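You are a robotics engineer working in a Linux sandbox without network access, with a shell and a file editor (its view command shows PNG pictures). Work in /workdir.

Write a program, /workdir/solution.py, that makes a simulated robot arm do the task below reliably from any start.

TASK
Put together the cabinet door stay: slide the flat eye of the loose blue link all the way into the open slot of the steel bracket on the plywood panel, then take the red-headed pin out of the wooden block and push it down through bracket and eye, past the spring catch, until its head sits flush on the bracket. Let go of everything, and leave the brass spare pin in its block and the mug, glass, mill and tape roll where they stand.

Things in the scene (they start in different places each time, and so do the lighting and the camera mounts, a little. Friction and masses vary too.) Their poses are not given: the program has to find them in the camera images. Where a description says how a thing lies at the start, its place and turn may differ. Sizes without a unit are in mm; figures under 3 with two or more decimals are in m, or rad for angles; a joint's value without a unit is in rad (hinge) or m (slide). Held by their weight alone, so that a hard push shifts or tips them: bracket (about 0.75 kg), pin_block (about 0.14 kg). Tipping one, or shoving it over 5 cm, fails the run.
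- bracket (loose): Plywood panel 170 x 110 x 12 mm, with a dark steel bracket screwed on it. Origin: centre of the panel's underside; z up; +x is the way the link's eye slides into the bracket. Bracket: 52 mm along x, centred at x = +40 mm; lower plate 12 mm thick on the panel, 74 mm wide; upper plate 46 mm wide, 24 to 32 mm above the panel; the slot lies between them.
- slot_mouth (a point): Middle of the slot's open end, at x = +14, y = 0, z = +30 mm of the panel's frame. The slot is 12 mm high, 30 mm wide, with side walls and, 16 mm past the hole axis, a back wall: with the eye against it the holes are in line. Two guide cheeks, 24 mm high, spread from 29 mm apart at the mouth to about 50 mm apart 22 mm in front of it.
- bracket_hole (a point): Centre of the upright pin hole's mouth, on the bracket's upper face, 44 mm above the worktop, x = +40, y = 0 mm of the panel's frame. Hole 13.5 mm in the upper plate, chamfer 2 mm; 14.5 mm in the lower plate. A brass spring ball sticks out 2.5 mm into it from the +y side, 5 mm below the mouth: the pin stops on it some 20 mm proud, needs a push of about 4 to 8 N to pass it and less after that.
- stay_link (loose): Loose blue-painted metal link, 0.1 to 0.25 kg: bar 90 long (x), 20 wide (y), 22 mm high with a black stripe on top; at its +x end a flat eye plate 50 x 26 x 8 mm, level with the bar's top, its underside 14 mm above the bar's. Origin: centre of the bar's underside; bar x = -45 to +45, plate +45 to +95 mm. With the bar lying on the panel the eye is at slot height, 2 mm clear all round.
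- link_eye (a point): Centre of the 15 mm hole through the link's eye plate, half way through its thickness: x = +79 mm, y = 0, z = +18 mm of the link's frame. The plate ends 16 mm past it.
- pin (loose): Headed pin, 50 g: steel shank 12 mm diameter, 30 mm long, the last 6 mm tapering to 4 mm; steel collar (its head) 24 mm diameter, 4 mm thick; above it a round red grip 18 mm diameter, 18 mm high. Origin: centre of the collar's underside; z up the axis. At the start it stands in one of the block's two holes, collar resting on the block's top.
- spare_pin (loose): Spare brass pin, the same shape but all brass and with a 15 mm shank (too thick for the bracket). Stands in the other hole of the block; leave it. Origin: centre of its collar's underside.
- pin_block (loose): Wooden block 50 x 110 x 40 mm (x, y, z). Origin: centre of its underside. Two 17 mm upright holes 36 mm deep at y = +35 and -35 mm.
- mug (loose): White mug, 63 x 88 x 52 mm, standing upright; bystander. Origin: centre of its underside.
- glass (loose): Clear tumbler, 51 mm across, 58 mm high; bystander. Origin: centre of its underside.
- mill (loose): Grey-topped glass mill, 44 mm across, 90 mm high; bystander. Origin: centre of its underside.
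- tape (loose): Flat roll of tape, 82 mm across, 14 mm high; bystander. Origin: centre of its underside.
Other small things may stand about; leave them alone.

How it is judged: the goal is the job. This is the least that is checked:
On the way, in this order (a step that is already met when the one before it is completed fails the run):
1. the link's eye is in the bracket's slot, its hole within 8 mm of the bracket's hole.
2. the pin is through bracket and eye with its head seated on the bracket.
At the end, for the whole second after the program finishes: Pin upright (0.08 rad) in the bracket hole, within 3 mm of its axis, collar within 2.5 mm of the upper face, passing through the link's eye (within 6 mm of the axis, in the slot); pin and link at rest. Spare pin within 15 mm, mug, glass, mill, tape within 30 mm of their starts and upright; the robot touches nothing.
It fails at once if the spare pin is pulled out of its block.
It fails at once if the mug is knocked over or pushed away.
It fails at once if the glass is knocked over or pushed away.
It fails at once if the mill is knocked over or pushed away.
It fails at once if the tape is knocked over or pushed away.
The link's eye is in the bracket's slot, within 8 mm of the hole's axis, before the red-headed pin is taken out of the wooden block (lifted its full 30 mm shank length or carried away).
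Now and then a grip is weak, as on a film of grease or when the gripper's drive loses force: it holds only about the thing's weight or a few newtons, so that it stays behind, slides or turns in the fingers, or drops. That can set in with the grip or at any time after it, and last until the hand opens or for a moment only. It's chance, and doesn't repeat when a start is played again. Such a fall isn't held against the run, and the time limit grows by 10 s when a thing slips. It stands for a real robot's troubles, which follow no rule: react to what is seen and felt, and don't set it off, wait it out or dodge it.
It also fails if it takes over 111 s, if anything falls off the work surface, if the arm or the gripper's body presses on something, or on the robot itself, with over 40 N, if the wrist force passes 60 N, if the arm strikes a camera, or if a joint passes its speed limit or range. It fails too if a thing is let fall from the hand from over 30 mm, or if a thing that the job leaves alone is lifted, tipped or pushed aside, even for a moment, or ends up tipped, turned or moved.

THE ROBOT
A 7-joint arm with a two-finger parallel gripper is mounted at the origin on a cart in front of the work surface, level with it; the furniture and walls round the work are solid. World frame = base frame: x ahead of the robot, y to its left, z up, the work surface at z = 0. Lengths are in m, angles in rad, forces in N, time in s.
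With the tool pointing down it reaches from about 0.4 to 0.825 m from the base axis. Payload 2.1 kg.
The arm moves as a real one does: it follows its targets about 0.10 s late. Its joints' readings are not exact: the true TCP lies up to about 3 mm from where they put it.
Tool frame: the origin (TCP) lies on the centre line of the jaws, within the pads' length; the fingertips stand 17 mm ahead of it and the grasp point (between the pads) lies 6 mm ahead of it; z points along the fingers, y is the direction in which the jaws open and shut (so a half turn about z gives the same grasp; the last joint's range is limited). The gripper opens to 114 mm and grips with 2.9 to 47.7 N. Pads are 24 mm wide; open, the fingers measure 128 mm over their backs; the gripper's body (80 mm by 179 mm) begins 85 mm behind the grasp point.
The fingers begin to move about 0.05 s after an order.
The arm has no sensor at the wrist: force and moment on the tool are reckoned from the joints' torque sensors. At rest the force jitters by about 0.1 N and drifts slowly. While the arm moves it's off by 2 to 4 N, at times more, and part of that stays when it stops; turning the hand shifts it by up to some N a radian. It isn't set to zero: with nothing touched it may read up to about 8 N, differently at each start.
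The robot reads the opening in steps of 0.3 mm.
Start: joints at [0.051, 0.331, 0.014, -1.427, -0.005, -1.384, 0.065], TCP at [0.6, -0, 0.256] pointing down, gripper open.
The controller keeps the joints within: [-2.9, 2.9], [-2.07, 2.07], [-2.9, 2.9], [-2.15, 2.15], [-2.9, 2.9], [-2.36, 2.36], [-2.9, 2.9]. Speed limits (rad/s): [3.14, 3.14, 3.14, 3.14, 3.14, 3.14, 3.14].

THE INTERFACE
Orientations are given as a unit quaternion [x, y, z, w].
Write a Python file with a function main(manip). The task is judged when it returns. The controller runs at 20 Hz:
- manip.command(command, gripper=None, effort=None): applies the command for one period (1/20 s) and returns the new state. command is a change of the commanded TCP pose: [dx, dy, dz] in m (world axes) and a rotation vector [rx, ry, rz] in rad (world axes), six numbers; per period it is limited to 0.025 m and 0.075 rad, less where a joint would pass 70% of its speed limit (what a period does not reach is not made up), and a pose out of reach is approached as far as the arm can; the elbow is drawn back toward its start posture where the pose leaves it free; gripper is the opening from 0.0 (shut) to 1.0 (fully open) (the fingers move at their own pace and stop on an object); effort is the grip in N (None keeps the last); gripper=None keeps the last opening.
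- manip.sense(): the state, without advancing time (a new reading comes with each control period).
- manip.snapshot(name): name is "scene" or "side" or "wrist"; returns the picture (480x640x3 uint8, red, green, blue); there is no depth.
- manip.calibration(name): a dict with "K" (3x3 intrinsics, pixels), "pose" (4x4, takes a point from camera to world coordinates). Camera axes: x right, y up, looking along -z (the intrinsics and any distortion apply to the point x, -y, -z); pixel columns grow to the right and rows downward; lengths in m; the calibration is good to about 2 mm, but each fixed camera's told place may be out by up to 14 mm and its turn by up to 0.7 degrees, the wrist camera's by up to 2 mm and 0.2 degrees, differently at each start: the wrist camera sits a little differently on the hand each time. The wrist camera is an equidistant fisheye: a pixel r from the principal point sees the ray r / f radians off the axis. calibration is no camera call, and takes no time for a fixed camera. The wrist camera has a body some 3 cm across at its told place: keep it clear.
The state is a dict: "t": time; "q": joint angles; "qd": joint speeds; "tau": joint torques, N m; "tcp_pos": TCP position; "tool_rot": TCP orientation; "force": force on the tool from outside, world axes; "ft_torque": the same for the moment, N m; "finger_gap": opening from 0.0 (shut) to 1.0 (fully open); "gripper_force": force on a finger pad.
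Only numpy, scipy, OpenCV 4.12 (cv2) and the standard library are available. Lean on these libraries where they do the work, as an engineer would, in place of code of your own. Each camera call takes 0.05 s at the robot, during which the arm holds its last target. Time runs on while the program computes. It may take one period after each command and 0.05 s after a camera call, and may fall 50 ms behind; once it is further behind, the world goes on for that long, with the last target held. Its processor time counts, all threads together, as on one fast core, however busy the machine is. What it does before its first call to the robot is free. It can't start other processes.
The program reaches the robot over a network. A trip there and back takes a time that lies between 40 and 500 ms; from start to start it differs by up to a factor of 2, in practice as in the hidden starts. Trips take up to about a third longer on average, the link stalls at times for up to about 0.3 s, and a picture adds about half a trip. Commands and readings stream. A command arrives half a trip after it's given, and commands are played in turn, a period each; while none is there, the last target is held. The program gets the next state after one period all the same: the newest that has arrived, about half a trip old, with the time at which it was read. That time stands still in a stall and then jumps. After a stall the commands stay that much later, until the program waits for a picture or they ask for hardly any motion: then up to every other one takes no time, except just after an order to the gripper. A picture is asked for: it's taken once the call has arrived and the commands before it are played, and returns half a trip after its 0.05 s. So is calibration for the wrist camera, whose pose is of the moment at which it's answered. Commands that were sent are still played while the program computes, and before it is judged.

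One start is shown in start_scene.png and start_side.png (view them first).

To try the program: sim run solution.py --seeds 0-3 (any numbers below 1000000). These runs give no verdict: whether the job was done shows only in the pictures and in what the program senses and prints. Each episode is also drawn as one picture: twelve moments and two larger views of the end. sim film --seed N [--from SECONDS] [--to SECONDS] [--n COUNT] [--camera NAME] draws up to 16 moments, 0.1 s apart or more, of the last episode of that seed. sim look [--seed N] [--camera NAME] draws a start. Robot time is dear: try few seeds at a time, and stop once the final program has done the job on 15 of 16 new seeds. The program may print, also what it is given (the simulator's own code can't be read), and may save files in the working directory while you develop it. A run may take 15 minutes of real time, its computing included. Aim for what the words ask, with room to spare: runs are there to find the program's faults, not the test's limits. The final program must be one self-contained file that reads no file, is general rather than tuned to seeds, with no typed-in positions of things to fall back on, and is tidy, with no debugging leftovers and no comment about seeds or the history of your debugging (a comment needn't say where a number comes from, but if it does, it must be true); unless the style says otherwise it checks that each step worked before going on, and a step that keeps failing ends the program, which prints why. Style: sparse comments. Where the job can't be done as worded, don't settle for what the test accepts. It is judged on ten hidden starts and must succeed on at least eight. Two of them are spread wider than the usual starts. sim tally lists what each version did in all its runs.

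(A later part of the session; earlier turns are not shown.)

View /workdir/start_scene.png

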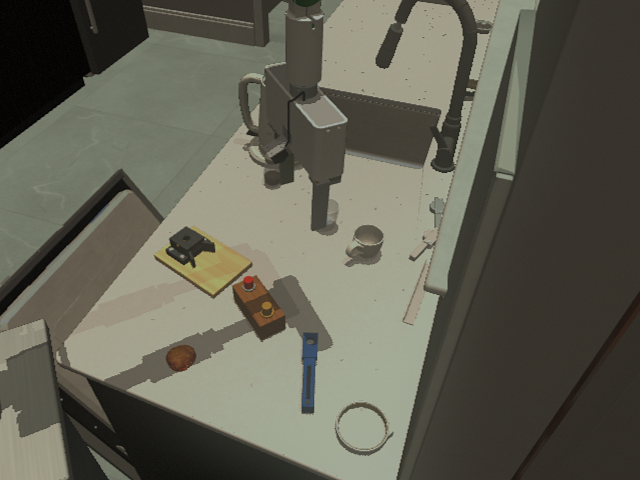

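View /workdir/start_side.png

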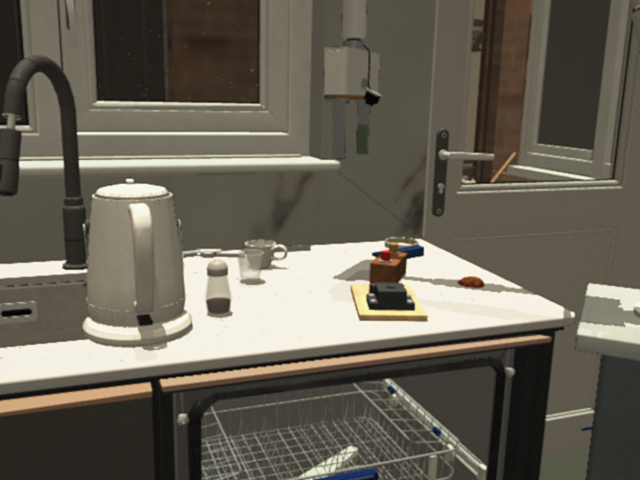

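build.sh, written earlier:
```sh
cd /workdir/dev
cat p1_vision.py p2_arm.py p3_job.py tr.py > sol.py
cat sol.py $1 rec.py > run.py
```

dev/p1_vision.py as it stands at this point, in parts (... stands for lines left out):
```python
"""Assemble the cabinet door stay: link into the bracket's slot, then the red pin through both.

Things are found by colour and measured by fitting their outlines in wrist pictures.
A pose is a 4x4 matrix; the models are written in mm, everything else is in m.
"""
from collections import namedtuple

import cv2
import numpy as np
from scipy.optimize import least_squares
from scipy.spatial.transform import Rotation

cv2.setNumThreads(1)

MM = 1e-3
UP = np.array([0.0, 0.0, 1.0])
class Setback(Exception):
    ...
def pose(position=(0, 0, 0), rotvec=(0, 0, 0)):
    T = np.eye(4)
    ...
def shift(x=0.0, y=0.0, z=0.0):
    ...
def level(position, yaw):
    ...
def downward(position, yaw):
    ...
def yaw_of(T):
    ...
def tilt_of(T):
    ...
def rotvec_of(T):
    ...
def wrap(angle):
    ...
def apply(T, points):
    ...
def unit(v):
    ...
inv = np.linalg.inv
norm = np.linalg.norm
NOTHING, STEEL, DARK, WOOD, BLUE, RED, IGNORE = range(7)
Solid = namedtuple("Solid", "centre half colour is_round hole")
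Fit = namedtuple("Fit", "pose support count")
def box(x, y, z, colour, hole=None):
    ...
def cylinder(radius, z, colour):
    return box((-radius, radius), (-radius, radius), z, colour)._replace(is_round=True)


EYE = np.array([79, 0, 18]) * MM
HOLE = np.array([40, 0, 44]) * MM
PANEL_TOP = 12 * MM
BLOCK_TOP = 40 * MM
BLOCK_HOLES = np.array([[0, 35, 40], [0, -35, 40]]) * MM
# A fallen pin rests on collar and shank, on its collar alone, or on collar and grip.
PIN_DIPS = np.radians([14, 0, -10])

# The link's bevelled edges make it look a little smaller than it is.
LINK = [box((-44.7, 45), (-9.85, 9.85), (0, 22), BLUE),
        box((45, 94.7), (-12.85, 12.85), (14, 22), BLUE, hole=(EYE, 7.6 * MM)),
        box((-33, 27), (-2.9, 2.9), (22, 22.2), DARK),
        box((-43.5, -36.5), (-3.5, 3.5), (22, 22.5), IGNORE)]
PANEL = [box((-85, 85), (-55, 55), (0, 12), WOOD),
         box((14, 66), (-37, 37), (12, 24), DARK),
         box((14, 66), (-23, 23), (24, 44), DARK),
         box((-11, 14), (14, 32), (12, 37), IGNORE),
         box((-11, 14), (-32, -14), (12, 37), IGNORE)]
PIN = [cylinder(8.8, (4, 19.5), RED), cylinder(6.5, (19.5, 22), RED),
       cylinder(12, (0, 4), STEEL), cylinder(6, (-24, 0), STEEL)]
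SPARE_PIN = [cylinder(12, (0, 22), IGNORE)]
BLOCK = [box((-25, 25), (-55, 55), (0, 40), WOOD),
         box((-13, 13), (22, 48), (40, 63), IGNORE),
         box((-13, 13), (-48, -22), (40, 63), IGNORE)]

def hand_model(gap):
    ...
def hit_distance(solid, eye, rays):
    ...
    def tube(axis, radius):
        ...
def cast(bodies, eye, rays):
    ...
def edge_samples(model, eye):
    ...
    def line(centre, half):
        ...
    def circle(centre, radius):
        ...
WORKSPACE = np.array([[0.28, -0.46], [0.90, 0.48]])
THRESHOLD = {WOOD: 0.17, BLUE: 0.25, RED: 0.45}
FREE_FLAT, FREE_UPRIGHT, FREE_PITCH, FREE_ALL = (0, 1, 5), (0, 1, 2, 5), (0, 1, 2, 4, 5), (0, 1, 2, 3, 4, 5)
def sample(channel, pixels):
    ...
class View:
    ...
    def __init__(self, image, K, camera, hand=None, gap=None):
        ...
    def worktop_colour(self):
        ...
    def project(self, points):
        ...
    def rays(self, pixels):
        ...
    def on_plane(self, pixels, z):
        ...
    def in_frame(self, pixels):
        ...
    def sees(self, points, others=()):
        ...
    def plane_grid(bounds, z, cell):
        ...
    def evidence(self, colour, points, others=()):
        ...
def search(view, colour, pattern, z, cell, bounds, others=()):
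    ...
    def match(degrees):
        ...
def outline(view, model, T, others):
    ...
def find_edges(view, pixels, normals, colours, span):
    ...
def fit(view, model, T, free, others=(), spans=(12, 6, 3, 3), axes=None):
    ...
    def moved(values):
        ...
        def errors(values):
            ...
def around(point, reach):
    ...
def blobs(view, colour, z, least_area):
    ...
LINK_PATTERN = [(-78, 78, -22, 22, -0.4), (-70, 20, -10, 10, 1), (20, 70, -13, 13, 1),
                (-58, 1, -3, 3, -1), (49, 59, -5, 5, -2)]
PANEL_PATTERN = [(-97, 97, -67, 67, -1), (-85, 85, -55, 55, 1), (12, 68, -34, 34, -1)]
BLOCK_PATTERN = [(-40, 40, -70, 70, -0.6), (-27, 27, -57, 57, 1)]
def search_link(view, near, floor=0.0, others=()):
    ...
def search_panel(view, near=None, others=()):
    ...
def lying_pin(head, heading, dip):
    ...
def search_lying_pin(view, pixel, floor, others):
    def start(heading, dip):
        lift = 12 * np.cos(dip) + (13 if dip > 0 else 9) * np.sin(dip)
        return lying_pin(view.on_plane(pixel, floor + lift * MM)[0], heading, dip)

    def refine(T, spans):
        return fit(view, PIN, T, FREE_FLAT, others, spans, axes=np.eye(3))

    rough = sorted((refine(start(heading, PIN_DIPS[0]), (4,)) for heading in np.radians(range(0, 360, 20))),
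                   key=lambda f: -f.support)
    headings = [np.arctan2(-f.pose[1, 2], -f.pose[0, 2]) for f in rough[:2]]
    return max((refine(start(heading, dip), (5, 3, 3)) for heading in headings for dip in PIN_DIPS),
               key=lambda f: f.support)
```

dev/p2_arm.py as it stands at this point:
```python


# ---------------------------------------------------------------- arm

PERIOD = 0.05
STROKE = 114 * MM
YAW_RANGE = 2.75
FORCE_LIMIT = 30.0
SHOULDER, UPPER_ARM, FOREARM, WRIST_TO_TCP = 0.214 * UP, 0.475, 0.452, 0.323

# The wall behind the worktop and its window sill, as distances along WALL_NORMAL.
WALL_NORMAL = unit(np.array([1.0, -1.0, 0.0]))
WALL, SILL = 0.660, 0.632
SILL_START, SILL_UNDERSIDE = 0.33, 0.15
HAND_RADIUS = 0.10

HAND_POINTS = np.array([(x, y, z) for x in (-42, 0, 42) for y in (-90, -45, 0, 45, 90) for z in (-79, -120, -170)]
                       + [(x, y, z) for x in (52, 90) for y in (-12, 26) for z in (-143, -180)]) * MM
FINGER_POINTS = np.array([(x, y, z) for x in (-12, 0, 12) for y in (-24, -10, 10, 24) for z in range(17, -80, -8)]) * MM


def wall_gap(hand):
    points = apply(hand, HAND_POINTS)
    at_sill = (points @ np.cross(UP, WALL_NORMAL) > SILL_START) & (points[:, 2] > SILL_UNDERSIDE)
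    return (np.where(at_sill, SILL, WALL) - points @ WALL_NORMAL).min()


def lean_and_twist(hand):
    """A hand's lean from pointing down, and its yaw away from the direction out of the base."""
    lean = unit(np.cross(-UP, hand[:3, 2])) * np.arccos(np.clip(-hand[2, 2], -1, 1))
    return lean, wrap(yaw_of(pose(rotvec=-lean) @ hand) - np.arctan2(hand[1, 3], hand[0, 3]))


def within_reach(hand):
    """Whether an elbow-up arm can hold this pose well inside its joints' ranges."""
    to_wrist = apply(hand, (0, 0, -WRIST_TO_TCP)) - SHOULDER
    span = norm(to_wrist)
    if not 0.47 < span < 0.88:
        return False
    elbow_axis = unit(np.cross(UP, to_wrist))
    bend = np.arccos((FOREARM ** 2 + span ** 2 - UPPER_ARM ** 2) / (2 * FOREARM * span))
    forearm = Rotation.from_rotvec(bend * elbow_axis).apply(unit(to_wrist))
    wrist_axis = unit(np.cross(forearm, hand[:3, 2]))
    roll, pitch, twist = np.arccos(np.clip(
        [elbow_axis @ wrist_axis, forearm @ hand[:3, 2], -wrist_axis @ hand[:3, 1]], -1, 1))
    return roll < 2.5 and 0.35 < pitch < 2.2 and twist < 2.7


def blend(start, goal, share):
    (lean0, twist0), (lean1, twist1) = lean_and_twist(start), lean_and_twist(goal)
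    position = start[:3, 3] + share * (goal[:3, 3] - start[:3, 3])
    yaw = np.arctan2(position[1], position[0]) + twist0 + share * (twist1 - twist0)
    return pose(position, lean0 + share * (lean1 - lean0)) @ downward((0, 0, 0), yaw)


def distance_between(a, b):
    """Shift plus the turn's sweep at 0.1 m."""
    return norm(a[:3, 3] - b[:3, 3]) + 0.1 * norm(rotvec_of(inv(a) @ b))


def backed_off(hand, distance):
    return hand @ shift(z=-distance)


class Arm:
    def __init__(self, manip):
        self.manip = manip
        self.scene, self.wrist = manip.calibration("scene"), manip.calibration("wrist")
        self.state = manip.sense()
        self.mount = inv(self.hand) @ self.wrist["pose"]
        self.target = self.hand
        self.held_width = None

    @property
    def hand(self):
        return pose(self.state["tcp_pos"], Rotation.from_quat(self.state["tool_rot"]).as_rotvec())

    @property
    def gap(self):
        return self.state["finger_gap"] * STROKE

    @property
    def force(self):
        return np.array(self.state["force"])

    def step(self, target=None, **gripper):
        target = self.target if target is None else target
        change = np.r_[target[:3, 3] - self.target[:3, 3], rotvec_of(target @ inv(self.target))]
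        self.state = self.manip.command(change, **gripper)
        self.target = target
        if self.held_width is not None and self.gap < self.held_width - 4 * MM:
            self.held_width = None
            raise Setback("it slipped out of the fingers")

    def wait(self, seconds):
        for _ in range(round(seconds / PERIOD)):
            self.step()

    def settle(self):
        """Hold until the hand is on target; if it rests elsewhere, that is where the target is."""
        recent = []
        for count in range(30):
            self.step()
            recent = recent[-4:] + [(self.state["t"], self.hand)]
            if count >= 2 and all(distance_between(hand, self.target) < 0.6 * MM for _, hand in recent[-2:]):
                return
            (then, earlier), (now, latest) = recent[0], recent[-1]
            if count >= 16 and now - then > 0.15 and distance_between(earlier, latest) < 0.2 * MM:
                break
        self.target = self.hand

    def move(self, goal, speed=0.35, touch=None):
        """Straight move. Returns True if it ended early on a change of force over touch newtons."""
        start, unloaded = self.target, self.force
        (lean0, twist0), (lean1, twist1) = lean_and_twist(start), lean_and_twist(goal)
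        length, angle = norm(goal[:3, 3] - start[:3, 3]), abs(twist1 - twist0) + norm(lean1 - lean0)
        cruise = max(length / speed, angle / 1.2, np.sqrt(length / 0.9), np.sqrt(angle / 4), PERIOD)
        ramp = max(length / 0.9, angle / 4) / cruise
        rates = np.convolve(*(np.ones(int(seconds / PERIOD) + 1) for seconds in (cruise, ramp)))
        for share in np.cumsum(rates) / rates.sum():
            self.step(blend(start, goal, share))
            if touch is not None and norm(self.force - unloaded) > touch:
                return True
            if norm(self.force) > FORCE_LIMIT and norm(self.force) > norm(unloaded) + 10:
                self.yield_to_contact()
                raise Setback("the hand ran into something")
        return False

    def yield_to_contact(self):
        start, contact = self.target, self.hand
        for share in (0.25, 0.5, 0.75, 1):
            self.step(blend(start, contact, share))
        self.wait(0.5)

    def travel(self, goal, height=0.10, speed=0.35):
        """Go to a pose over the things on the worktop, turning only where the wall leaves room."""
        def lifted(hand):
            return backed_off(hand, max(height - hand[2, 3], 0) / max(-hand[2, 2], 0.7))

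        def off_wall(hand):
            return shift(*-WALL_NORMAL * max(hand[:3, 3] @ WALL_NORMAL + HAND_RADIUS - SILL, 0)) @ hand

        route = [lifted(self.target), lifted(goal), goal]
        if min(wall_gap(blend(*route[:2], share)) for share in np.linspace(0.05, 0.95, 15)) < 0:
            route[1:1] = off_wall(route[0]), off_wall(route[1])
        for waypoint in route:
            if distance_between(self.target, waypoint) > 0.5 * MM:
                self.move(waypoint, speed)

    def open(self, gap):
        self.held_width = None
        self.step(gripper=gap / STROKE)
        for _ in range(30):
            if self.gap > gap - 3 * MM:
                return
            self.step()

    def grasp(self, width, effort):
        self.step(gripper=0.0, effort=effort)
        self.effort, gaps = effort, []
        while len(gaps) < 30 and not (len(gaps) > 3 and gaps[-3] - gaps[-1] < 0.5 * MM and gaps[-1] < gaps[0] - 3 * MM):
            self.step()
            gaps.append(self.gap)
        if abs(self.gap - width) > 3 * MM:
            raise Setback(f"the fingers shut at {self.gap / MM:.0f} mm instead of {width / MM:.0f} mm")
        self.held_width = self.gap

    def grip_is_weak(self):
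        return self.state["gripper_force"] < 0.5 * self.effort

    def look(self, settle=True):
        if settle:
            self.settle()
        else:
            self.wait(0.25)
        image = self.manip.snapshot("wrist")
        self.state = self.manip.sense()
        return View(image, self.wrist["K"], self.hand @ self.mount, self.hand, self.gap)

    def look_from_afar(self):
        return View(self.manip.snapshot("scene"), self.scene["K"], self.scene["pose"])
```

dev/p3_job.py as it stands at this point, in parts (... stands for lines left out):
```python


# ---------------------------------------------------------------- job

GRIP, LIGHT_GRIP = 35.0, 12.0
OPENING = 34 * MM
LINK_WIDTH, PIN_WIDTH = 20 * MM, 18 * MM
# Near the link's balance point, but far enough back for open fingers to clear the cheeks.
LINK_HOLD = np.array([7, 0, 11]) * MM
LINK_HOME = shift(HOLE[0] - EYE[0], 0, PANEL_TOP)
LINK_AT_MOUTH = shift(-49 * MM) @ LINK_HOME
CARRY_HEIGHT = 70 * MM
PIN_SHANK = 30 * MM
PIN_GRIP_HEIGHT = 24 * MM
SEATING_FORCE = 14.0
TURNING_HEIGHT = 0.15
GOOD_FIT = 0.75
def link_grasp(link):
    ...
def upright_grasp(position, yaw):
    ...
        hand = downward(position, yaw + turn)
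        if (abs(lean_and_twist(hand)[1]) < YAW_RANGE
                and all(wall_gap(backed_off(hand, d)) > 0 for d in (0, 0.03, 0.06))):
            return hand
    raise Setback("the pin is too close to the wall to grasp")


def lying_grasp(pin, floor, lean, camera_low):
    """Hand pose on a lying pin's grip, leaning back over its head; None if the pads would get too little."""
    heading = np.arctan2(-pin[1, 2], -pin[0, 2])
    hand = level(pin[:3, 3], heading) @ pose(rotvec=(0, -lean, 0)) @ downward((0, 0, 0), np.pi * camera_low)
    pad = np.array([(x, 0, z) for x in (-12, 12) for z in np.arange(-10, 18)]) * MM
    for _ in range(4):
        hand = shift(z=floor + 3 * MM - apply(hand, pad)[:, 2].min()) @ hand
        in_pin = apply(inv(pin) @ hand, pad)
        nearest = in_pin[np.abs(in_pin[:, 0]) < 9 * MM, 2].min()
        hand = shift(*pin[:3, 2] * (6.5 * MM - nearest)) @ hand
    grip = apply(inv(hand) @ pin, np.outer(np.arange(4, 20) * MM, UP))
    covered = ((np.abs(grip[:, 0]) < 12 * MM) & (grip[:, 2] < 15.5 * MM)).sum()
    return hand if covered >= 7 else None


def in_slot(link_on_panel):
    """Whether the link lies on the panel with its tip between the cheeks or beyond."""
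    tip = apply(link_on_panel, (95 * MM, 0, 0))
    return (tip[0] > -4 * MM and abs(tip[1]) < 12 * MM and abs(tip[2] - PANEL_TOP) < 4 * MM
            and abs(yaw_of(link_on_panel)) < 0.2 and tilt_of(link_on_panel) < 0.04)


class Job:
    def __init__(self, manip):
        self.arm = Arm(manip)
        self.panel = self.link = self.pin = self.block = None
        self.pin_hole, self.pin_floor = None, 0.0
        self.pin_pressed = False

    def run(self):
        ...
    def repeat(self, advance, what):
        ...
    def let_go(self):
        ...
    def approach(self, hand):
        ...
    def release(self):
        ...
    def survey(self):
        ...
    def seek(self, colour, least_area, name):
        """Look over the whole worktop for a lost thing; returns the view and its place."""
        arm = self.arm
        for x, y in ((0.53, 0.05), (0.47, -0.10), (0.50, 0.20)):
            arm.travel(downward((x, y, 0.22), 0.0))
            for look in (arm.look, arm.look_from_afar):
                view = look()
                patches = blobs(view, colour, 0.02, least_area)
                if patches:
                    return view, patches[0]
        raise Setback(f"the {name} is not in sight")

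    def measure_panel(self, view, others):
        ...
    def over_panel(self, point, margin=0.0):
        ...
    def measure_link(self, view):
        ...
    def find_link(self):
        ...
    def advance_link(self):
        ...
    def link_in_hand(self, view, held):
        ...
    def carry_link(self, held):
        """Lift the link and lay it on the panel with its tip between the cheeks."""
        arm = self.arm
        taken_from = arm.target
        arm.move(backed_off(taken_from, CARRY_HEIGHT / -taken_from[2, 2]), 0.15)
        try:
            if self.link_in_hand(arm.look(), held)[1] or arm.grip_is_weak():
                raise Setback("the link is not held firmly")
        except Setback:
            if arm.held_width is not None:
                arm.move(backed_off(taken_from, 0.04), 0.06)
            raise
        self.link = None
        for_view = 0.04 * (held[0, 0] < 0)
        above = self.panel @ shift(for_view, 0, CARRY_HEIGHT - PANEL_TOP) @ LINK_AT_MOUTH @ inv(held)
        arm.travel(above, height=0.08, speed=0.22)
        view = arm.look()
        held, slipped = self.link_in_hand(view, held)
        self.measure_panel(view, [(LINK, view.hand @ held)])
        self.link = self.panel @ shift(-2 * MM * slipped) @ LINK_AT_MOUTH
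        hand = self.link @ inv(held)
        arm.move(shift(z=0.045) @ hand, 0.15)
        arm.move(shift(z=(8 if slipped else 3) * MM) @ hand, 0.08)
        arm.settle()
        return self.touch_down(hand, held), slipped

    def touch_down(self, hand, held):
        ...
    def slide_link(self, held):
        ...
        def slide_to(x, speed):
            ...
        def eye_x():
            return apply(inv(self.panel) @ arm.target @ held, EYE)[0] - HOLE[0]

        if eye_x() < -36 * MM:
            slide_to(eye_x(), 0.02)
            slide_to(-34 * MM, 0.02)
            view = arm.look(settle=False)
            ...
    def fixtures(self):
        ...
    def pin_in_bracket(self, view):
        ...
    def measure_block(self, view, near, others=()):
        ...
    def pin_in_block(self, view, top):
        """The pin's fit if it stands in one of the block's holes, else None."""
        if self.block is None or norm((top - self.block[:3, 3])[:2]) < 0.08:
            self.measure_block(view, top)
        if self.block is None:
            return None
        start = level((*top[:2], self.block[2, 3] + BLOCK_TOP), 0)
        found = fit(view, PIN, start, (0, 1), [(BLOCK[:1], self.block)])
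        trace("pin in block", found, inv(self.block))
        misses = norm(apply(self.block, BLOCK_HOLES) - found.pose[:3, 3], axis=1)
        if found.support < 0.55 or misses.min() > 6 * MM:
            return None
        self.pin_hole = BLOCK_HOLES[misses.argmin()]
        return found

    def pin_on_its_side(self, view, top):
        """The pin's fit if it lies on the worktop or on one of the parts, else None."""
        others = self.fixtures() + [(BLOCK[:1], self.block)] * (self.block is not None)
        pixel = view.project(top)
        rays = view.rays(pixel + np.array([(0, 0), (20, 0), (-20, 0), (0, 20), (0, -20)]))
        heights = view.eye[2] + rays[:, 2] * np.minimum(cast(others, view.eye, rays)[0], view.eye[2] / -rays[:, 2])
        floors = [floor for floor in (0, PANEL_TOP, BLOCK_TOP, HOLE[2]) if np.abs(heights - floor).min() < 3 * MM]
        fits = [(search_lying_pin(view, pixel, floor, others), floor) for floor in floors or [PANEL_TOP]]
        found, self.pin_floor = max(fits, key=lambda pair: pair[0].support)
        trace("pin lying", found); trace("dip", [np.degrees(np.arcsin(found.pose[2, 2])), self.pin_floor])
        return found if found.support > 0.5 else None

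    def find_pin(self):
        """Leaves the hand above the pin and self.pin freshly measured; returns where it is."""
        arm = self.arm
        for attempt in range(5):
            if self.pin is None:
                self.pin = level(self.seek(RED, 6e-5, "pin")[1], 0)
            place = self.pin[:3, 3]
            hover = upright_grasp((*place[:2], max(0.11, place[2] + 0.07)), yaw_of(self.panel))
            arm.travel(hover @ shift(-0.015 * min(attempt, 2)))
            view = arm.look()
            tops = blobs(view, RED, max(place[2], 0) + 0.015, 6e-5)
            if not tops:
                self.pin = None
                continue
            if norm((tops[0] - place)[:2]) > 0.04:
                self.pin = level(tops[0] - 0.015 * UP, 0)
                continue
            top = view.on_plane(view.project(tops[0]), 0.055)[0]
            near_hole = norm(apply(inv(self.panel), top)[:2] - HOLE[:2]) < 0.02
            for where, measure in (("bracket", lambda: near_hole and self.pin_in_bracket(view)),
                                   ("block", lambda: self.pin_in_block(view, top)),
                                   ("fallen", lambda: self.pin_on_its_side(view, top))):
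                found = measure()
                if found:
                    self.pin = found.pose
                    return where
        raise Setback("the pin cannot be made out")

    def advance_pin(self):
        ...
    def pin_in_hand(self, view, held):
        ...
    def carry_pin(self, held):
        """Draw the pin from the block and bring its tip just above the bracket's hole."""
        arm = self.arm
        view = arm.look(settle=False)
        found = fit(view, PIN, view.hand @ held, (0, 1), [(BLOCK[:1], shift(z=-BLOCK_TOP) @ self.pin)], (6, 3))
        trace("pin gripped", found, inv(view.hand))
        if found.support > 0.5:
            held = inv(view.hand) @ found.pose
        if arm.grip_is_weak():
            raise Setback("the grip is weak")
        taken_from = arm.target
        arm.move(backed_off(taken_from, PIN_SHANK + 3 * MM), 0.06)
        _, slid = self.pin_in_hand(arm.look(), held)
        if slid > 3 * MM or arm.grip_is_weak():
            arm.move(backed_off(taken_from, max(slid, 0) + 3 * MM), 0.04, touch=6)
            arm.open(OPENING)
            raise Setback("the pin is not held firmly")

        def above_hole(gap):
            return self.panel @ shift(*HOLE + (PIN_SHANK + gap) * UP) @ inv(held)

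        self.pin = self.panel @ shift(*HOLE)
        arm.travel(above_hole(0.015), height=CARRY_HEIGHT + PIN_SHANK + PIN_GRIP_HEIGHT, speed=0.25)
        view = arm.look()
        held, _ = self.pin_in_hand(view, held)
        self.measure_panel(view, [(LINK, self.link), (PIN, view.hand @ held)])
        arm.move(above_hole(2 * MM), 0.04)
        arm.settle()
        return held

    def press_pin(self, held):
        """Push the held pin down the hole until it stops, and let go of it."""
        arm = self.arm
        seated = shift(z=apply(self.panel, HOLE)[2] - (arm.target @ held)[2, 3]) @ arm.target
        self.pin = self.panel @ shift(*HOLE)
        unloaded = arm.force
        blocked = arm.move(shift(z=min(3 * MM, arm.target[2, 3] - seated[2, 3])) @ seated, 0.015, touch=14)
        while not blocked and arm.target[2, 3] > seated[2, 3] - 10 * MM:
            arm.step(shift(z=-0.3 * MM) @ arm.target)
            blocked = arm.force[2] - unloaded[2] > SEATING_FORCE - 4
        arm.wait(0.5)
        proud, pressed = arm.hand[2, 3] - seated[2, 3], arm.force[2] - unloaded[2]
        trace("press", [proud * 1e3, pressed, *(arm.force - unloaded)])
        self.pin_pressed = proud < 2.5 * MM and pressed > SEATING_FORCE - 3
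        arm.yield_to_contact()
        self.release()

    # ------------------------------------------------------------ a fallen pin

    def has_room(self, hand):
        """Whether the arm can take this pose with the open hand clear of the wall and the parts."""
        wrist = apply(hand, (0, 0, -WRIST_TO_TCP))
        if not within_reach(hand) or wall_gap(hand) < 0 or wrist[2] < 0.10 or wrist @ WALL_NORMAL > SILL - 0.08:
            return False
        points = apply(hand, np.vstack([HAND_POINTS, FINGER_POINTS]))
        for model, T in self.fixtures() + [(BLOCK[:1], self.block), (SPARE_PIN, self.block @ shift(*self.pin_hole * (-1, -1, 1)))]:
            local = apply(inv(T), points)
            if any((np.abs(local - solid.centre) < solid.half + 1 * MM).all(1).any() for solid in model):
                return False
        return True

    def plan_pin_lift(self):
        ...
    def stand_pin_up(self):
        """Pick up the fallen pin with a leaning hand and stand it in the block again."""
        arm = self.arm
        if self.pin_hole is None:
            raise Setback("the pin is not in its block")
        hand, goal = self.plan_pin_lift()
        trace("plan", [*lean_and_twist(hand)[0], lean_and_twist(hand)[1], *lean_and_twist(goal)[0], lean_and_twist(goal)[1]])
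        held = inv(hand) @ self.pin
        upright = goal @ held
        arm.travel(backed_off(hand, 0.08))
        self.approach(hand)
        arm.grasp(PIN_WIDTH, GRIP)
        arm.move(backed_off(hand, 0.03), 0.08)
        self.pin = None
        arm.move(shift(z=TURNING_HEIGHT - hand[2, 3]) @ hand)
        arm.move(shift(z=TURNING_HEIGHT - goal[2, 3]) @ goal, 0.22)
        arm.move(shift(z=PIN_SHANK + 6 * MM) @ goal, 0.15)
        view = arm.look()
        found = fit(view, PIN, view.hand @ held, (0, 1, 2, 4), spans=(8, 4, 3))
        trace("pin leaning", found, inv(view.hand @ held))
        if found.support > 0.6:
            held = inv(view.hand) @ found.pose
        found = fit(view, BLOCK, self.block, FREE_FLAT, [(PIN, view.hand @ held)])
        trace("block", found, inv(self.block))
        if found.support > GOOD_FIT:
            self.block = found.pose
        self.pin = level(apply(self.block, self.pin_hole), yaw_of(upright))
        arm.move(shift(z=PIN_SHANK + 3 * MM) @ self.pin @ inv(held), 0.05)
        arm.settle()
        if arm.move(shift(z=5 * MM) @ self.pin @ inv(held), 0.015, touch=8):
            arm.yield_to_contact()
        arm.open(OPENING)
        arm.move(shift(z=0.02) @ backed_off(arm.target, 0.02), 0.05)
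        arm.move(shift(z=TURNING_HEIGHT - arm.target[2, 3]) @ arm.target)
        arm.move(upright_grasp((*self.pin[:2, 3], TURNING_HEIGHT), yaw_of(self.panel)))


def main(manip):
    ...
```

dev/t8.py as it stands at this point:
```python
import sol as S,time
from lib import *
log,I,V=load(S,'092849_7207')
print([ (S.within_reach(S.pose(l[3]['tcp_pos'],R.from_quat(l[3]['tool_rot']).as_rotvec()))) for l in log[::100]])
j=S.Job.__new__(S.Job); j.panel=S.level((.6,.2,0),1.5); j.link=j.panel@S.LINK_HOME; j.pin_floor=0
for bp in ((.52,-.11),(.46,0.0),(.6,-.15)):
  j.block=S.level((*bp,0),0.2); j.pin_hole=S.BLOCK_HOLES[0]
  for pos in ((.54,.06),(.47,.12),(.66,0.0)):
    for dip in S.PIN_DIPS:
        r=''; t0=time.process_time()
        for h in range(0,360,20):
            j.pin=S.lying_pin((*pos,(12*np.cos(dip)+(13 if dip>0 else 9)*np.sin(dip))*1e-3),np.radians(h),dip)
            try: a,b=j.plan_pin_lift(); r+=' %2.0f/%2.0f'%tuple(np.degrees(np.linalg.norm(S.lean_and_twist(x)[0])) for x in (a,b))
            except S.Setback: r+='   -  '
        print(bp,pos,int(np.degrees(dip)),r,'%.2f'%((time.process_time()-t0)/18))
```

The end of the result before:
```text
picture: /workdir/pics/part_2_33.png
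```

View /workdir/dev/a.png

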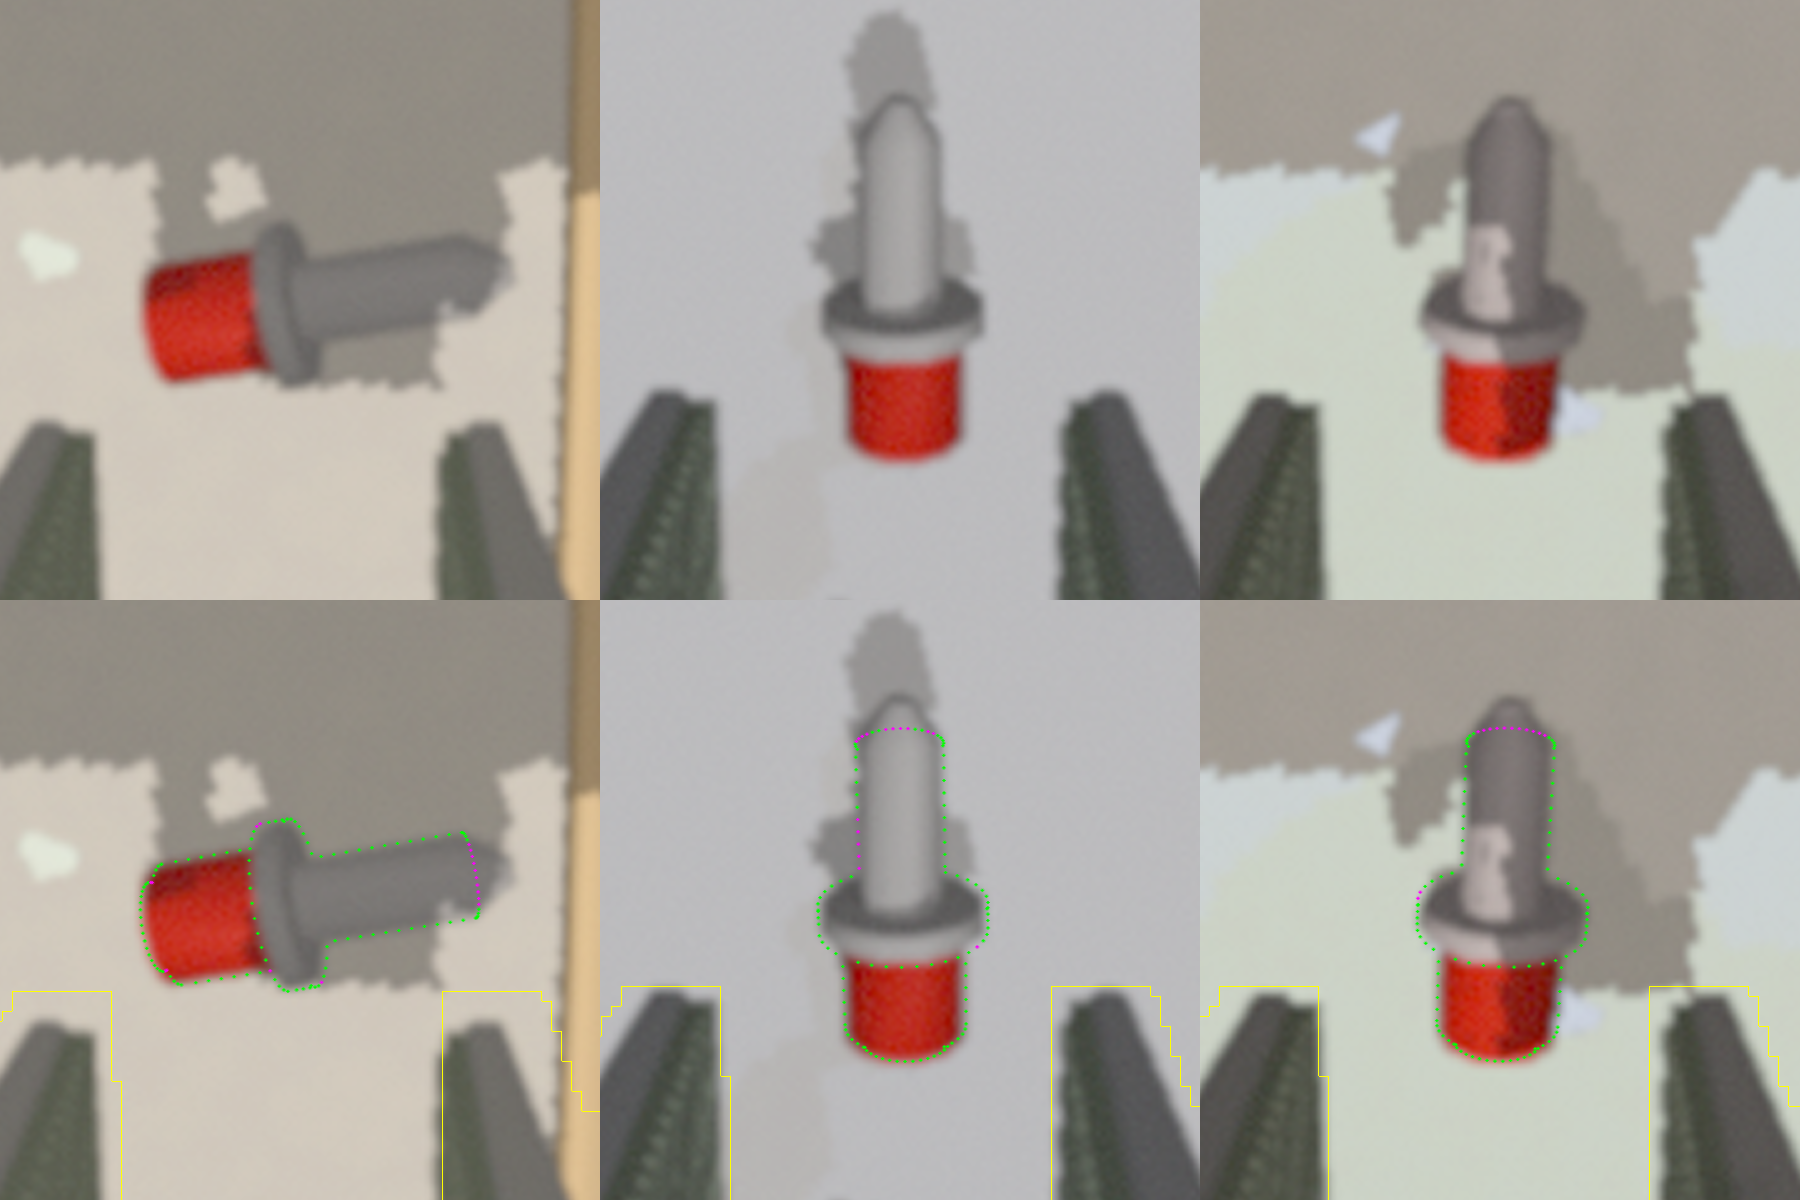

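```bash
cd /workdir/dev; cat > ed.py <<'E'
class Ed:
    def __init__(s,f): s.f=f; s.s=open(f).read()
    def sub(s,a,b):
        assert s.s.count(a)==1,(s.s.count(a),a); s.s=s.s.replace(a,b)
    def between(s,a,b,new):
        i=s.s.index(a); j=s.s.index(b,i); s.s=s.s[:i]+new+s.s[j:]
    def save(s): open(s.f,'w').write(s.s)
E
python3 - <<'E'
from ed import Ed
e=Ed('p1_vision.py')
e.sub("cylinder(12, (0, 4), STEEL), cylinder(6, (-24, 0), STEEL)]","cylinder(12, (0, 4), STEEL), cylinder(6, (-24, 0), STEEL), cylinder(5.5, (-30, -24), IGNORE)]")
e.sub("# A fallen pin rests on collar and shank, on its collar alone, or on collar and grip.\nPIN_DIPS = np.radians([14, 0, -10])","# A fallen pin rests on collar and grip, on its collar alone, or on collar and shank.\nPIN_DIPS = np.radians([-10, 0, 14])")
e.sub("""    return max((refine(start(heading, dip), (5, 3, 3)) for heading in headings for dip in PIN_DIPS),
               key=lambda f: f.support)""","""    return max((refine(start(heading, dip), (5, 3, 3)) for heading in headings for dip in PIN_DIPS),
               key=lambda f: f.support + 0.3 * f.pose[2, 2] * -1)""")
e.sub("key=lambda f: f.support + 0.3 * f.pose[2, 2] * -1)","key=lambda f: f.support)")
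e.save()

e=Ed('p2_arm.py')
e.sub("0.47 < span","0.453 < span")
e.between("    def settle(self):","    def move(",'''    def settle(self, touching=False):
        """Hold until the hand is on target or at rest. A free hand rests where its target really is."""
        recent = []
        for count in range(30):
            self.step()
            recent = recent[-4:] + [(self.state["t"], self.hand)]
            if count >= 2 and all(distance_between(hand, self.target) < 0.6 * MM for _, hand in recent[-2:]):
                return
            (then, earlier), (now, latest) = recent[0], recent[-1]
            if count >= (10 if touching else 16) and now - then > 0.15 and distance_between(earlier, latest) < 0.2 * MM:
                break
        if not touching:
            self.target = self.hand

''')
e.between("    def look(self, settle=True):","    def look_from_afar",'''    def snapshot(self):
        image = self.manip.snapshot("wrist")
        self.state = self.manip.sense()
        return View(image, self.wrist["K"], self.hand @ self.mount, self.hand, self.gap)

    def look(self, touching=False):
        self.settle(touching)
        return self.snapshot()

''')
e.save()

e=Ed('p3_job.py')
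e.sub("""            view = arm.look(settle=False)
            self.measure_panel""","""            view = arm.look(touching=True)
            self.measure_panel""")
e.sub("view = arm.look(settle=False)","view = arm.snapshot()")
e.sub("self.link_in_hand(arm.look(), held)[1]","self.link_in_hand(arm.snapshot(), held)[1]")
e.sub("self.pin_in_hand(arm.look(), held)","self.pin_in_hand(arm.snapshot(), held)")
e.sub("LINK_WIDTH, PIN_WIDTH = 20 * MM, 18 * MM","LINK_WIDTH, PIN_WIDTH, COLLAR_WIDTH = 20 * MM, 18 * MM, 24 * MM")
e.between("def lying_grasp(","def in_slot(",'''def lying_grasp(pin, lean, camera_low):
    """Hand pose with the pads' lower corners on a lying pin's collar, leaning back over its head."""
    heading = np.arctan2(-pin[1, 2], -pin[0, 2])
    past = 6 * MM
    beside = min(12 * MM, (9.5 * MM - past * np.cos(lean)) / max(np.sin(lean), 1e-6))
    frame = level(apply(pin, 2 * MM * UP), heading) @ pose(rotvec=(0, -lean, 0))
    return frame @ downward((12 * MM - beside, 0, 17 * MM - past), np.pi * camera_low)


''')
e.sub('''        for x, y in ((0.53, 0.05), (0.47, -0.10), (0.50, 0.20)):
            arm.travel(downward((x, y, 0.22), 0.0))
''','''        here = upright_grasp((*arm.target[:2, 3], 0.19), yaw_of(arm.target))
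        for hand in (here, downward((0.53, 0.05, 0.25), 0.0), downward((0.47, -0.10, 0.25), 0.0)):
            arm.travel(hand)
''')
e.sub('''        if self.block is None or norm((top - self.block[:3, 3])[:2]) < 0.08:
            self.measure_block(view, top)
        if self.block is None:''','''        if self.block is not None and norm((top - self.block[:3, 3])[:2]) > 0.10:
            return None
        self.measure_block(view, top)
        if self.block is None:''')
e.sub('''        fits = [(search_lying_pin(view, pixel, floor, others), floor) for floor in floors or [PANEL_TOP]]
        found, self.pin_floor = max(fits, key=lambda pair: pair[0].support)
        trace("pin lying", found); trace("dip", [np.degrees(np.arcsin(found.pose[2, 2])), self.pin_floor])''','''        found = max((search_lying_pin(view, pixel, self.panel[2, 3] + floor, others) for floor in floors or [PANEL_TOP]),
                    key=lambda f: f.support)
        trace("pin lying", found); trace("dip", [np.degrees(np.arcsin(found.pose[2, 2]))])''')
e.sub("self.panel = self.link = self.pin = self.block = None\n        self.pin_hole, self.pin_floor = None, 0.0","self.panel = self.link = self.pin = self.block = self.pin_hole = None")
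e.sub('''        self.pin = self.panel @ shift(*HOLE)
        arm.travel(above_hole(0.015), height=CARRY_HEIGHT + PIN_SHANK + PIN_GRIP_HEIGHT, speed=0.25)
''','''        self.pin = None
        arm.travel(above_hole(0.015), height=CARRY_HEIGHT + PIN_SHANK + PIN_GRIP_HEIGHT, speed=0.25)
        self.pin = self.panel @ shift(*HOLE)
''')
e.between("    def has_room(","def main(",'''    def clear_of_parts(self, points):
        spare = self.block @ shift(*self.pin_hole * (-1, -1, 1))
        for model, T in (*self.fixtures(), (BLOCK[:1], self.block), (SPARE_PIN, spare)):
            local = apply(inv(T), points)
            if any((np.abs(local - solid.centre) < solid.half + 1 * MM).all(1).any() for solid in model):
                return False
        return True

    def has_room(self, hand):
        """Whether the arm can take this pose with the open hand clear of the wall and the parts."""
        wrist = apply(hand, (0, 0, -WRIST_TO_TCP))
        return (within_reach(hand) and wall_gap(hand) > 0 and wrist[2] > 0.10 and wrist @ WALL_NORMAL < SILL - 0.08
                and self.clear_of_parts(apply(hand, np.vstack([HAND_POINTS, FINGER_POINTS]))))

    def can_approach(self, hand):
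        return all(self.has_room(backed_off(hand, distance)) for distance in (0, 0.015, 0.03, 0.08))

    def plan_pin_lift(self, pin):
        """A leaning grasp on a fallen pin and a hand pose that holds it upright in the block's hole, or None."""
        hole = apply(self.block, self.pin_hole)
        plans = []
        for lean, camera_low in product((35, 28, 21, 15), (True, False)):
            hand = lying_grasp(pin, np.radians(lean), camera_low)
            if not self.can_approach(hand):
                continue
            clearance = 4 * MM - apply(inv(pin) @ hand, FINGER_POINTS)[:, 2].min()
            for yaw in np.radians(range(0, 360, 15)):
                goal = level(hole + clearance * UP, yaw) @ inv(pin) @ hand
                # The bystanders stand at the back, so the hand should lie out toward the front.
                cost = -lean / 10 - 2 * goal[0, 2] + 1.5 * (not camera_low) + 0.3 * norm(rotvec_of(goal @ inv(hand)))
                plans.append((cost, hand, goal))
        for _, hand, goal in sorted(plans, key=lambda plan: plan[0]):
            route = (blend(raised(hand), raised(goal), share) for share in np.linspace(0, 1, 12))
            if self.has_room(goal) and all(map(self.has_room, route)):
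                return hand, goal
        return None

    def pick_fallen_pin(self, hand):
        arm = self.arm
        arm.travel(backed_off(hand, 0.08))
        self.approach(hand)
        arm.grasp(COLLAR_WIDTH, GRIP)
        arm.move(backed_off(hand, 0.02), 0.06)

    def turn_fallen_pin(self):
        """Turn the pin where it lies to a heading from which it can be stood up."""
        arm = self.arm
        axis = np.array([(0, y, z) for y in (-9, 9) for z in range(-30, 23, 6)]) * MM
        for degrees, camera_low in product((40, -40, 80, -80, 120, -120, 180), (True, False)):
            hand = lying_grasp(self.pin, 0.0, camera_low)
            turn = level(self.pin[:3, 3], np.radians(degrees)) @ shift(*-self.pin[:3, 3])
            if (self.can_approach(hand) and self.can_approach(turn @ hand)
                    and self.clear_of_parts(apply(turn @ self.pin, axis)) and self.plan_pin_lift(turn @ self.pin)):
                break
        else:
            raise Setback("the fallen pin cannot be reached")
        self.pick_fallen_pin(hand)
        arm.move(backed_off(turn @ hand, 0.02))
        arm.move(backed_off(turn @ hand, 1 * MM), 0.03)
        arm.settle(touching=True)
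        self.release()

    def stand_pin_up(self):
        """Pick up the fallen pin with a leaning hand and stand it in the block again."""
        arm = self.arm
        if self.pin_hole is None:
            raise Setback("the pin is not in its block")
        plan = self.plan_pin_lift(self.pin)
        if plan is None:
            return self.turn_fallen_pin()
        hand, goal = plan
        trace("plan", [*lean_and_twist(hand)[0], lean_and_twist(hand)[1], *lean_and_twist(goal)[0], lean_and_twist(goal)[1]])
        held = inv(hand) @ self.pin
        upright = inv(self.block) @ goal @ held
        self.pick_fallen_pin(hand)
        self.pin = None
        arm.move(raised(hand))
        arm.move(raised(goal), 0.22)
        arm.move(shift(z=0.03) @ goal, 0.15)
        view = arm.look()
        found = fit(view, PIN, view.hand @ held, (0, 1, 2, 4), spans=(8, 4, 3))
        trace("pin leaning", found, inv(view.hand @ held))
        if found.support > 0.6:
            held = inv(view.hand) @ found.pose
        found = fit(view, BLOCK, self.block, FREE_FLAT, [(PIN, view.hand @ held)])
        trace("block", found, inv(self.block))
        if found.support > GOOD_FIT:
            self.block = found.pose
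        tip = (0, 0, -PIN_SHANK)
        goal = shift(*apply(self.block @ upright, tip) - apply(goal @ held, tip)) @ goal
        self.pin = self.block @ shift(*self.pin_hole)
        arm.move(shift(z=PIN_SHANK + BLOCK_TOP + 3 * MM - upright[2, 3]) @ goal, 0.05)
        arm.settle()
        if arm.move(goal, 0.015, touch=8):
            arm.yield_to_contact()
        arm.wait(0.3)
        arm.open(OPENING)
        arm.move(shift(z=0.02) @ backed_off(arm.target, 0.02), 0.05)
        arm.move(raised(arm.target))
        arm.move(upright_grasp((*self.pin[:2, 3], TURNING_HEIGHT), yaw_of(self.panel)))


''')
e.sub("def in_slot(",'''def raised(hand):
    return shift(z=TURNING_HEIGHT - hand[2, 3]) @ hand


def in_slot(''')
e.save()
e=Ed('p1_vision.py'); e.sub("from collections import namedtuple\n","from collections import namedtuple\nfrom itertools import product\n"); e.save()
E
sh build.sh hook_pin.py; sed -i 's/; j.pin_floor=0//; s/try: a,b=j.plan_pin_lift()/try: a,b=j.plan_pin_lift(j.pin)/; s/except S.Setback/except TypeError/; s/for bp in ((.52,-.11),(.46,0.0),(.6,-.15))/for bp in ((.52,-.11),(.6,-.15))/' t8.py; python3 t8.py; cd ..; time sim run dev/run.py --seeds 10,33,5 | grep -v -e 'held firm' -e 'eye miss' -e '#. panel'
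```

```text
[np.True_, np.True_, np.True_, np.True_, np.True_, np.True_, np.True_, np.True_]
(0.52, -0.11) (0.54, 0.06) -10    -     -   21/79 35/65 35/65 35/65 28/72 28/72 35/65 35/65 35/65 35/65 35/65 35/65 35/65 35/65 28/72 21/79 0.02
(0.52, -0.11) (0.54, 0.06) 0  15/75 15/75 21/69 35/55 35/55 35/55 28/62 28/62 35/55 35/55 35/55 35/55 35/55 35/55 35/55 35/55 28/62 21/69 0.02
(0.52, -0.11) (0.54, 0.06) 14  15/61 15/61 21/55 35/41 35/41 35/41 28/48 28/48 35/41 35/41 35/41 35/41 35/41 35/41 35/41 35/41 28/48 21/55 0.02
(0.52, -0.11) (0.47, 0.12) -10    -     -     -     -   28/72 35/65 35/65 35/65 35/65 35/65 35/65 35/65 35/65 35/65 35/65 35/65   -     -   0.02
(0.52, -0.11) (0.47, 0.12) 0    -     -     -     -   28/62 35/55 35/55 35/55 35/55 35/55 35/55 35/55 35/55 35/55 35/55 35/55 15/75   -   0.02
(0.52, -0.11) (0.47, 0.12) 14    -     -     -     -   28/48 35/41 35/41 35/41 35/41 35/41 35/41 35/41 35/41 35/41 35/41 35/41 15/61   -   0.02
(0.52, -0.11) (0.66, 0.0) -10  21/79 28/72 35/65 35/65 21/79   -     -     -     -     -   28/72 35/65 35/65 35/65 35/65 35/65 35/65 28/72 0.02
(0.52, -0.11) (0.66, 0.0) 0  21/69 28/62 35/55 35/55 21/69 15/75   -     -     -   15/75 28/62 35/55 35/55 35/55 35/55 35/55 35/55 28/62 0.02
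(0.52, -0.11) (0.66, 0.0) 14  21/55 28/48 35/41 35/41 21/55 15/61   -     -     -   15/61 28/48 35/41 35/41 35/41 35/41 35/41 35/41 28/48 0.02
(0.6, -0.15) (0.54, 0.06) -10    -     -   21/79 35/65 35/65 35/65 28/72 28/72 35/65 35/65 35/65 35/65 35/65 35/65 35/65 35/65 28/72 21/79 0.02
(0.6, -0.15) (0.54, 0.06) 0  15/75 15/75 21/69 35/55 35/55 35/55 28/62 28/62 35/55 35/55 35/55 35/55 35/55 35/55 35/55 35/55 28/62 21/69 0.02
(0.6, -0.15) (0.54, 0.06) 14  15/61 15/61 21/55 35/41 35/41 35/41 28/48 28/48 35/41 35/41 35/41 35/41 35/41 35/41 35/41 35/41 28/48 21/55 0.02
(0.6, -0.15) (0.47, 0.12) -10    -     -     -     -   28/72 35/65 35/65 35/65 35/65 35/65 35/65 35/65 35/65 35/65 35/65 35/65   -     -   0.02
(0.6, -0.15) (0.47, 0.12) 0    -     -     -     -   28/62 35/55 35/55 35/55 35/55 35/55 35/55 35/55 35/55 35/55 35/55 35/55 15/75   -   0.02
(0.6, -0.15) (0.47, 0.12) 14    -     -     -     -   28/48 35/41 35/41 35/41 35/41 35/41 35/41 35/41 35/41 35/41 35/41 35/41 15/61   -   0.02
(0.6, -0.15) (0.66, 0.0) -10  21/79 28/72 35/65 35/65 21/79   -     -     -     -     -   28/72 35/65 35/65 35/65 35/65 35/65 35/65 28/72 0.02
(0.6, -0.15) (0.66, 0.0) 0  21/69 28/62 35/55 35/55 21/69 15/75   -     -     -   15/75 28/62 35/55 35/55 35/55 35/55 35/55 35/55 28/62 0.02
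(0.6, -0.15) (0.66, 0.0) 14  21/55 28/48 35/41 35/41 21/55 15/61   -     -     -   15/61 28/48 35/41 35/41 35/41 35/41 35/41 35/41 28/48 0.02
seed 10: ran (73.06 s, 1.07 s of it while the program computed)
  peaks (forces smoothed over 0.04 s; joint_speed as a share of its limit): {'wrist_N': 13.17, 'joint_speed': 0.46}
  printed:
         4.3 #2 link [ 613.2 -230.3   -3.9] [0.    0.    3.008] 0.99 368
        15.2 #4 touch [ 4.    1.58 -2.42]
        21.2 #5 link in slot [614.  -26.6  10.3] [0.    0.    1.227] 1.00 331
        25.2 #6 entered [-72.6   1.5  11.8] [-0.    -0.    -0.008] 1.00 222
        29.1 #7 link in slot [630.1  21.   10.4] [0.    0.    1.228] 1.00 234
        31.2 #8 block [456.3 -61.   -1.8] [0.    0.    2.985] 1.00 107
        31.2 #8 pin in block [  0.2 -34.7  40. ] [-0.    -0.    -2.985] 1.00 67
        34.1 #9 pin gripped [-0.1 -1.4 24. ] [-3.142  0.     0.   ] 1.00 30
        35.0 #10 pin slide [-0.   0.   0.1] [ 0. -0. -0.] 1.00 28
        35.0 #10 pin held [-0. -0.  0.] [ 0. -0. -0.] 1.00 27
       FORCED DROP
    36.5 s, putting the pin in: it slipped out of the fingers
        40.7 #12 pin lying [492.2 103.2  10.9] [-1.721 -1.027 -1.444] 0.87 133
        40.7 #12 dip [-10.]
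        40.7 #12 plan [-0.54  0.29  0.    0.86  1.1  -0.29  0.    1.39]
        50.4 #13 pin leaning [ 2.4 -1.2  0.1] [-0.    -0.016  0.   ] 0.99 71
        50.4 #13 block [0. 0. 0.] [0. 0. 0.] 0.00 0
        57.2 #14 block [456.5 -61.   -1.6] [0.    0.    2.985] 1.00 112
        57.2 #14 pin in block [  0.8 -36.3  40. ] [-0.    -0.    -2.985] 1.00 66
        59.2 #15 pin gripped [-0.1 -1.4 24. ] [-3.142  0.     0.   ] 1.00 31
        60.1 #16 pin slide [ 0.  0. -0.] [-0. -0.  0.] 1.00 28
        60.1 #16 pin held [-0. -0.  0.] [-0. -0.  0.] 1.00 27
        63.0 #17 pin slide [-0.   0.  -0.2] [ 0. -0.  0.] 0.96 28
        63.0 #17 pin held [0.1 0.1 0. ] [ 0. -0.  0.] 0.96 28
        63.1 #17 panel [643.6  57.   -1.5] [0.    0.    1.228] 1.00 203
        67.6 #17 press [-0.72 13.31 -0.59 -1.9  13.31]
        71.2 #18 panel [643.8  57.1  -1.7] [0.    0.    1.229] 1.00 199
        71.3 #18 pin in bracket [39.9 -0.8 46.3] [ 0.  0. -0.] 0.99 67
    The link is in the slot and the pin is seated.
    END t=71.6 rec 095544_1775
seed 33: ran (83.6 s, 1.21 s of it while the program computed)
  peaks (forces smoothed over 0.04 s; joint_speed as a share of its limit): {'wrist_N': 13.7, 'joint_speed': 0.43}
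  printed:
         5.0 #2 link [673.7 -77.6  -1.3] [0.    0.    1.354] 1.00 346
    7.9 s, putting the link in the slot: it slipped out of the fingers
        10.0 #3 link [672.6 -78.3  -1.2] [0.   0.   1.35] 1.00 355
        19.9 #5 touch [ 4.    2.56 -1.44]
        22.0 #6 entered [-70.5   0.8  12.3] [ 0.002 -0.005  0.001] 0.99 202
        26.3 #7 link in slot [610.4 182.6  11.9] [0.    0.    1.337] 1.00 234
        32.6 #8 link in slot [610.9 192.   11.9] [0.    0.    1.326] 1.00 234
        35.3 #9 block [ 521.4 -111.2   -0.6] [ 0.     0.    -0.508] 1.00 109
        35.3 #9 pin in block [  0.2 -35.9  40. ] [0.    0.    0.508] 1.00 69
        37.5 #10 pin gripped [-0.1  0.1 24. ] [-3.142  0.    -0.   ] 1.00 29
        38.5 #11 pin slide [-0.   0.  -0.4] [ 0. -0.  0.] 0.96 25
        38.5 #11 pin held [ 0.1  0.1 -0. ] [ 0. -0.  0.] 0.92 26
       FORCED DROP
    40.2 s, putting the pin in: it slipped out of the fingers
        45.1 #13 pin lying [578.5 112.4  12.4] [ 1.088 -1.482  0.913] 0.85 97
        45.1 #13 dip [-10.]
        45.1 #13 plan [ 0.58 -0.18  0.   -2.06  0.8  -0.8   0.    1.08]
        58.0 #14 pin leaning [-1.2  0.1  1.3] [-0.     0.005 -0.   ] 0.99 79
        58.0 #14 block [-1.  -0.2  0. ] [ 0.     0.    -0.016] 1.00 38
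        66.0 #15 block [ 521.3 -111.1   -0.4] [ 0.     0.    -0.511] 1.00 110
        66.0 #15 pin in block [ -0.8 -35.6  40. ] [0.    0.    0.511] 1.00 68
        68.2 #16 pin gripped [-0.5  0.  24. ] [-3.142  0.     0.   ] 1.00 29
        69.2 #17 pin slide [ 0.   0.  -0.4] [-0. -0.  0.] 0.96 26
        69.2 #17 pin held [0.1 0.1 0. ] [-0. -0.  0.] 0.96 26
        73.0 #18 pin slide [-0.  0. -0.] [-0. -0.  0.] 0.85 27
        73.0 #18 pin held [-0.  -0.1  0. ] [-0. -0.  0.] 0.89 27
        73.1 #18 panel [620.  228.8  -0. ] [0.    0.    1.328] 0.98 205
        78.1 #18 press [-0.91 13.53  1.16 -0.03 13.53]
        81.7 #19 panel [620.  229.   -0.1] [0.    0.    1.324] 1.00 199
        81.7 #19 pin in bracket [39.7 -0.8 45.3] [0. 0. 0.] 0.97 67
    The link is in the slot and the pin is seated.
    END t=82.1 rec 095613_7207
seed 5: ran (68.24 s, 1.1 s of it while the program computed)
  peaks (forces smoothed over 0.04 s; joint_speed as a share of its limit): {'wrist_N': 17.7, 'joint_speed': 0.37}
  printed:
         5.0 #2 link [585.5 -55.7  -1.3] [0.    0.    1.236] 1.00 357
        13.3 #4 touch [ 2.    1.12 -0.88]
        15.2 #5 entered [-72.8  -0.2  12.2] [-0.    -0.     0.001] 1.00 212
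        19.8 #6 link in slot [552.1 228.1  10.7] [0.    0.    1.361] 1.00 234
        22.6 #7 block [ 456.8 -137.4   -1.8] [0.    0.    2.468] 1.00 114
        22.6 #7 pin in block [-0.3 36.2 40. ] [-0.    -0.    -2.468] 1.00 66
        24.8 #8 pin gripped [-0.3  0.6 24. ] [-3.142 -0.    -0.   ] 1.00 28
        25.9 #9 pin slide [ 0.   0.  -0.4] [ 0. -0.  0.] 1.00 24
        25.9 #9 pin held [ 0.1 -0.3  0. ] [ 0. -0.  0.] 1.00 26
       FORCED DROP
    27.2 s, putting the pin in: it slipped out of the fingers
        31.6 #11 pin lying [420.   42.6  11.3] [ 1.796 -0.952  1.507] 0.98 103
        31.6 #11 dip [-10.]
        31.6 #11 plan [ 0.51  0.34 -0.   -1.07  0.98 -0.57  0.    1.43]
        43.1 #12 pin leaning [-1.4  0.6 -0.5] [ 0.    -0.001  0.   ] 0.93 80
        43.2 #12 block [ 0.1 -0.8  0. ] [0.   0.   0.01] 1.00 25
        50.4 #13 block [ 456.7 -137.3   -1.8] [0.    0.    2.465] 1.00 191
        50.4 #13 pin in block [-0.7 35.4 40. ] [-0.    -0.    -2.465] 1.00 67
        52.7 #14 pin gripped [-0.5  0.6 24. ] [-3.142 -0.     0.   ] 1.00 28
        53.7 #15 pin slide [-0.   0.  -0.2] [-0.  0. -0.] 1.00 26
        53.7 #15 pin held [ 0.  -0.1  0. ] [-0.  0. -0.] 1.00 27
        57.9 #16 pin slide [0. 0. 0.] [-0.  0.  0.] 0.92 26
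        57.9 #16 pin held [-0.  -0.1  0. ] [-0.  0.  0.] 0.96 27
        58.0 #16 panel [560.5 266.   -0.4] [0.    0.    1.362] 1.00 205
        63.0 #16 press [-2.17 15.43 -7.4  -3.46 15.43]
        66.3 #17 panel [560.1 266.1  -1.3] [0.    0.    1.358] 0.99 198
        66.3 #17 pin in bracket [39.7 -0.6 47.6] [0. 0. 0.] 0.92 66
    The link is in the slot and the pin is seated.
    END t=66.7 rec 095535_5766
seed 5 drawn, picture: /workdir/pics/film_13_5.png
seed 10 drawn, picture: /workdir/pics/film_13_10.png
seed 33 drawn, picture: /workdir/pics/film_13_33.png
3 run

real	2m54.614s
user	0m0.025s
sys	0m0.015s
```

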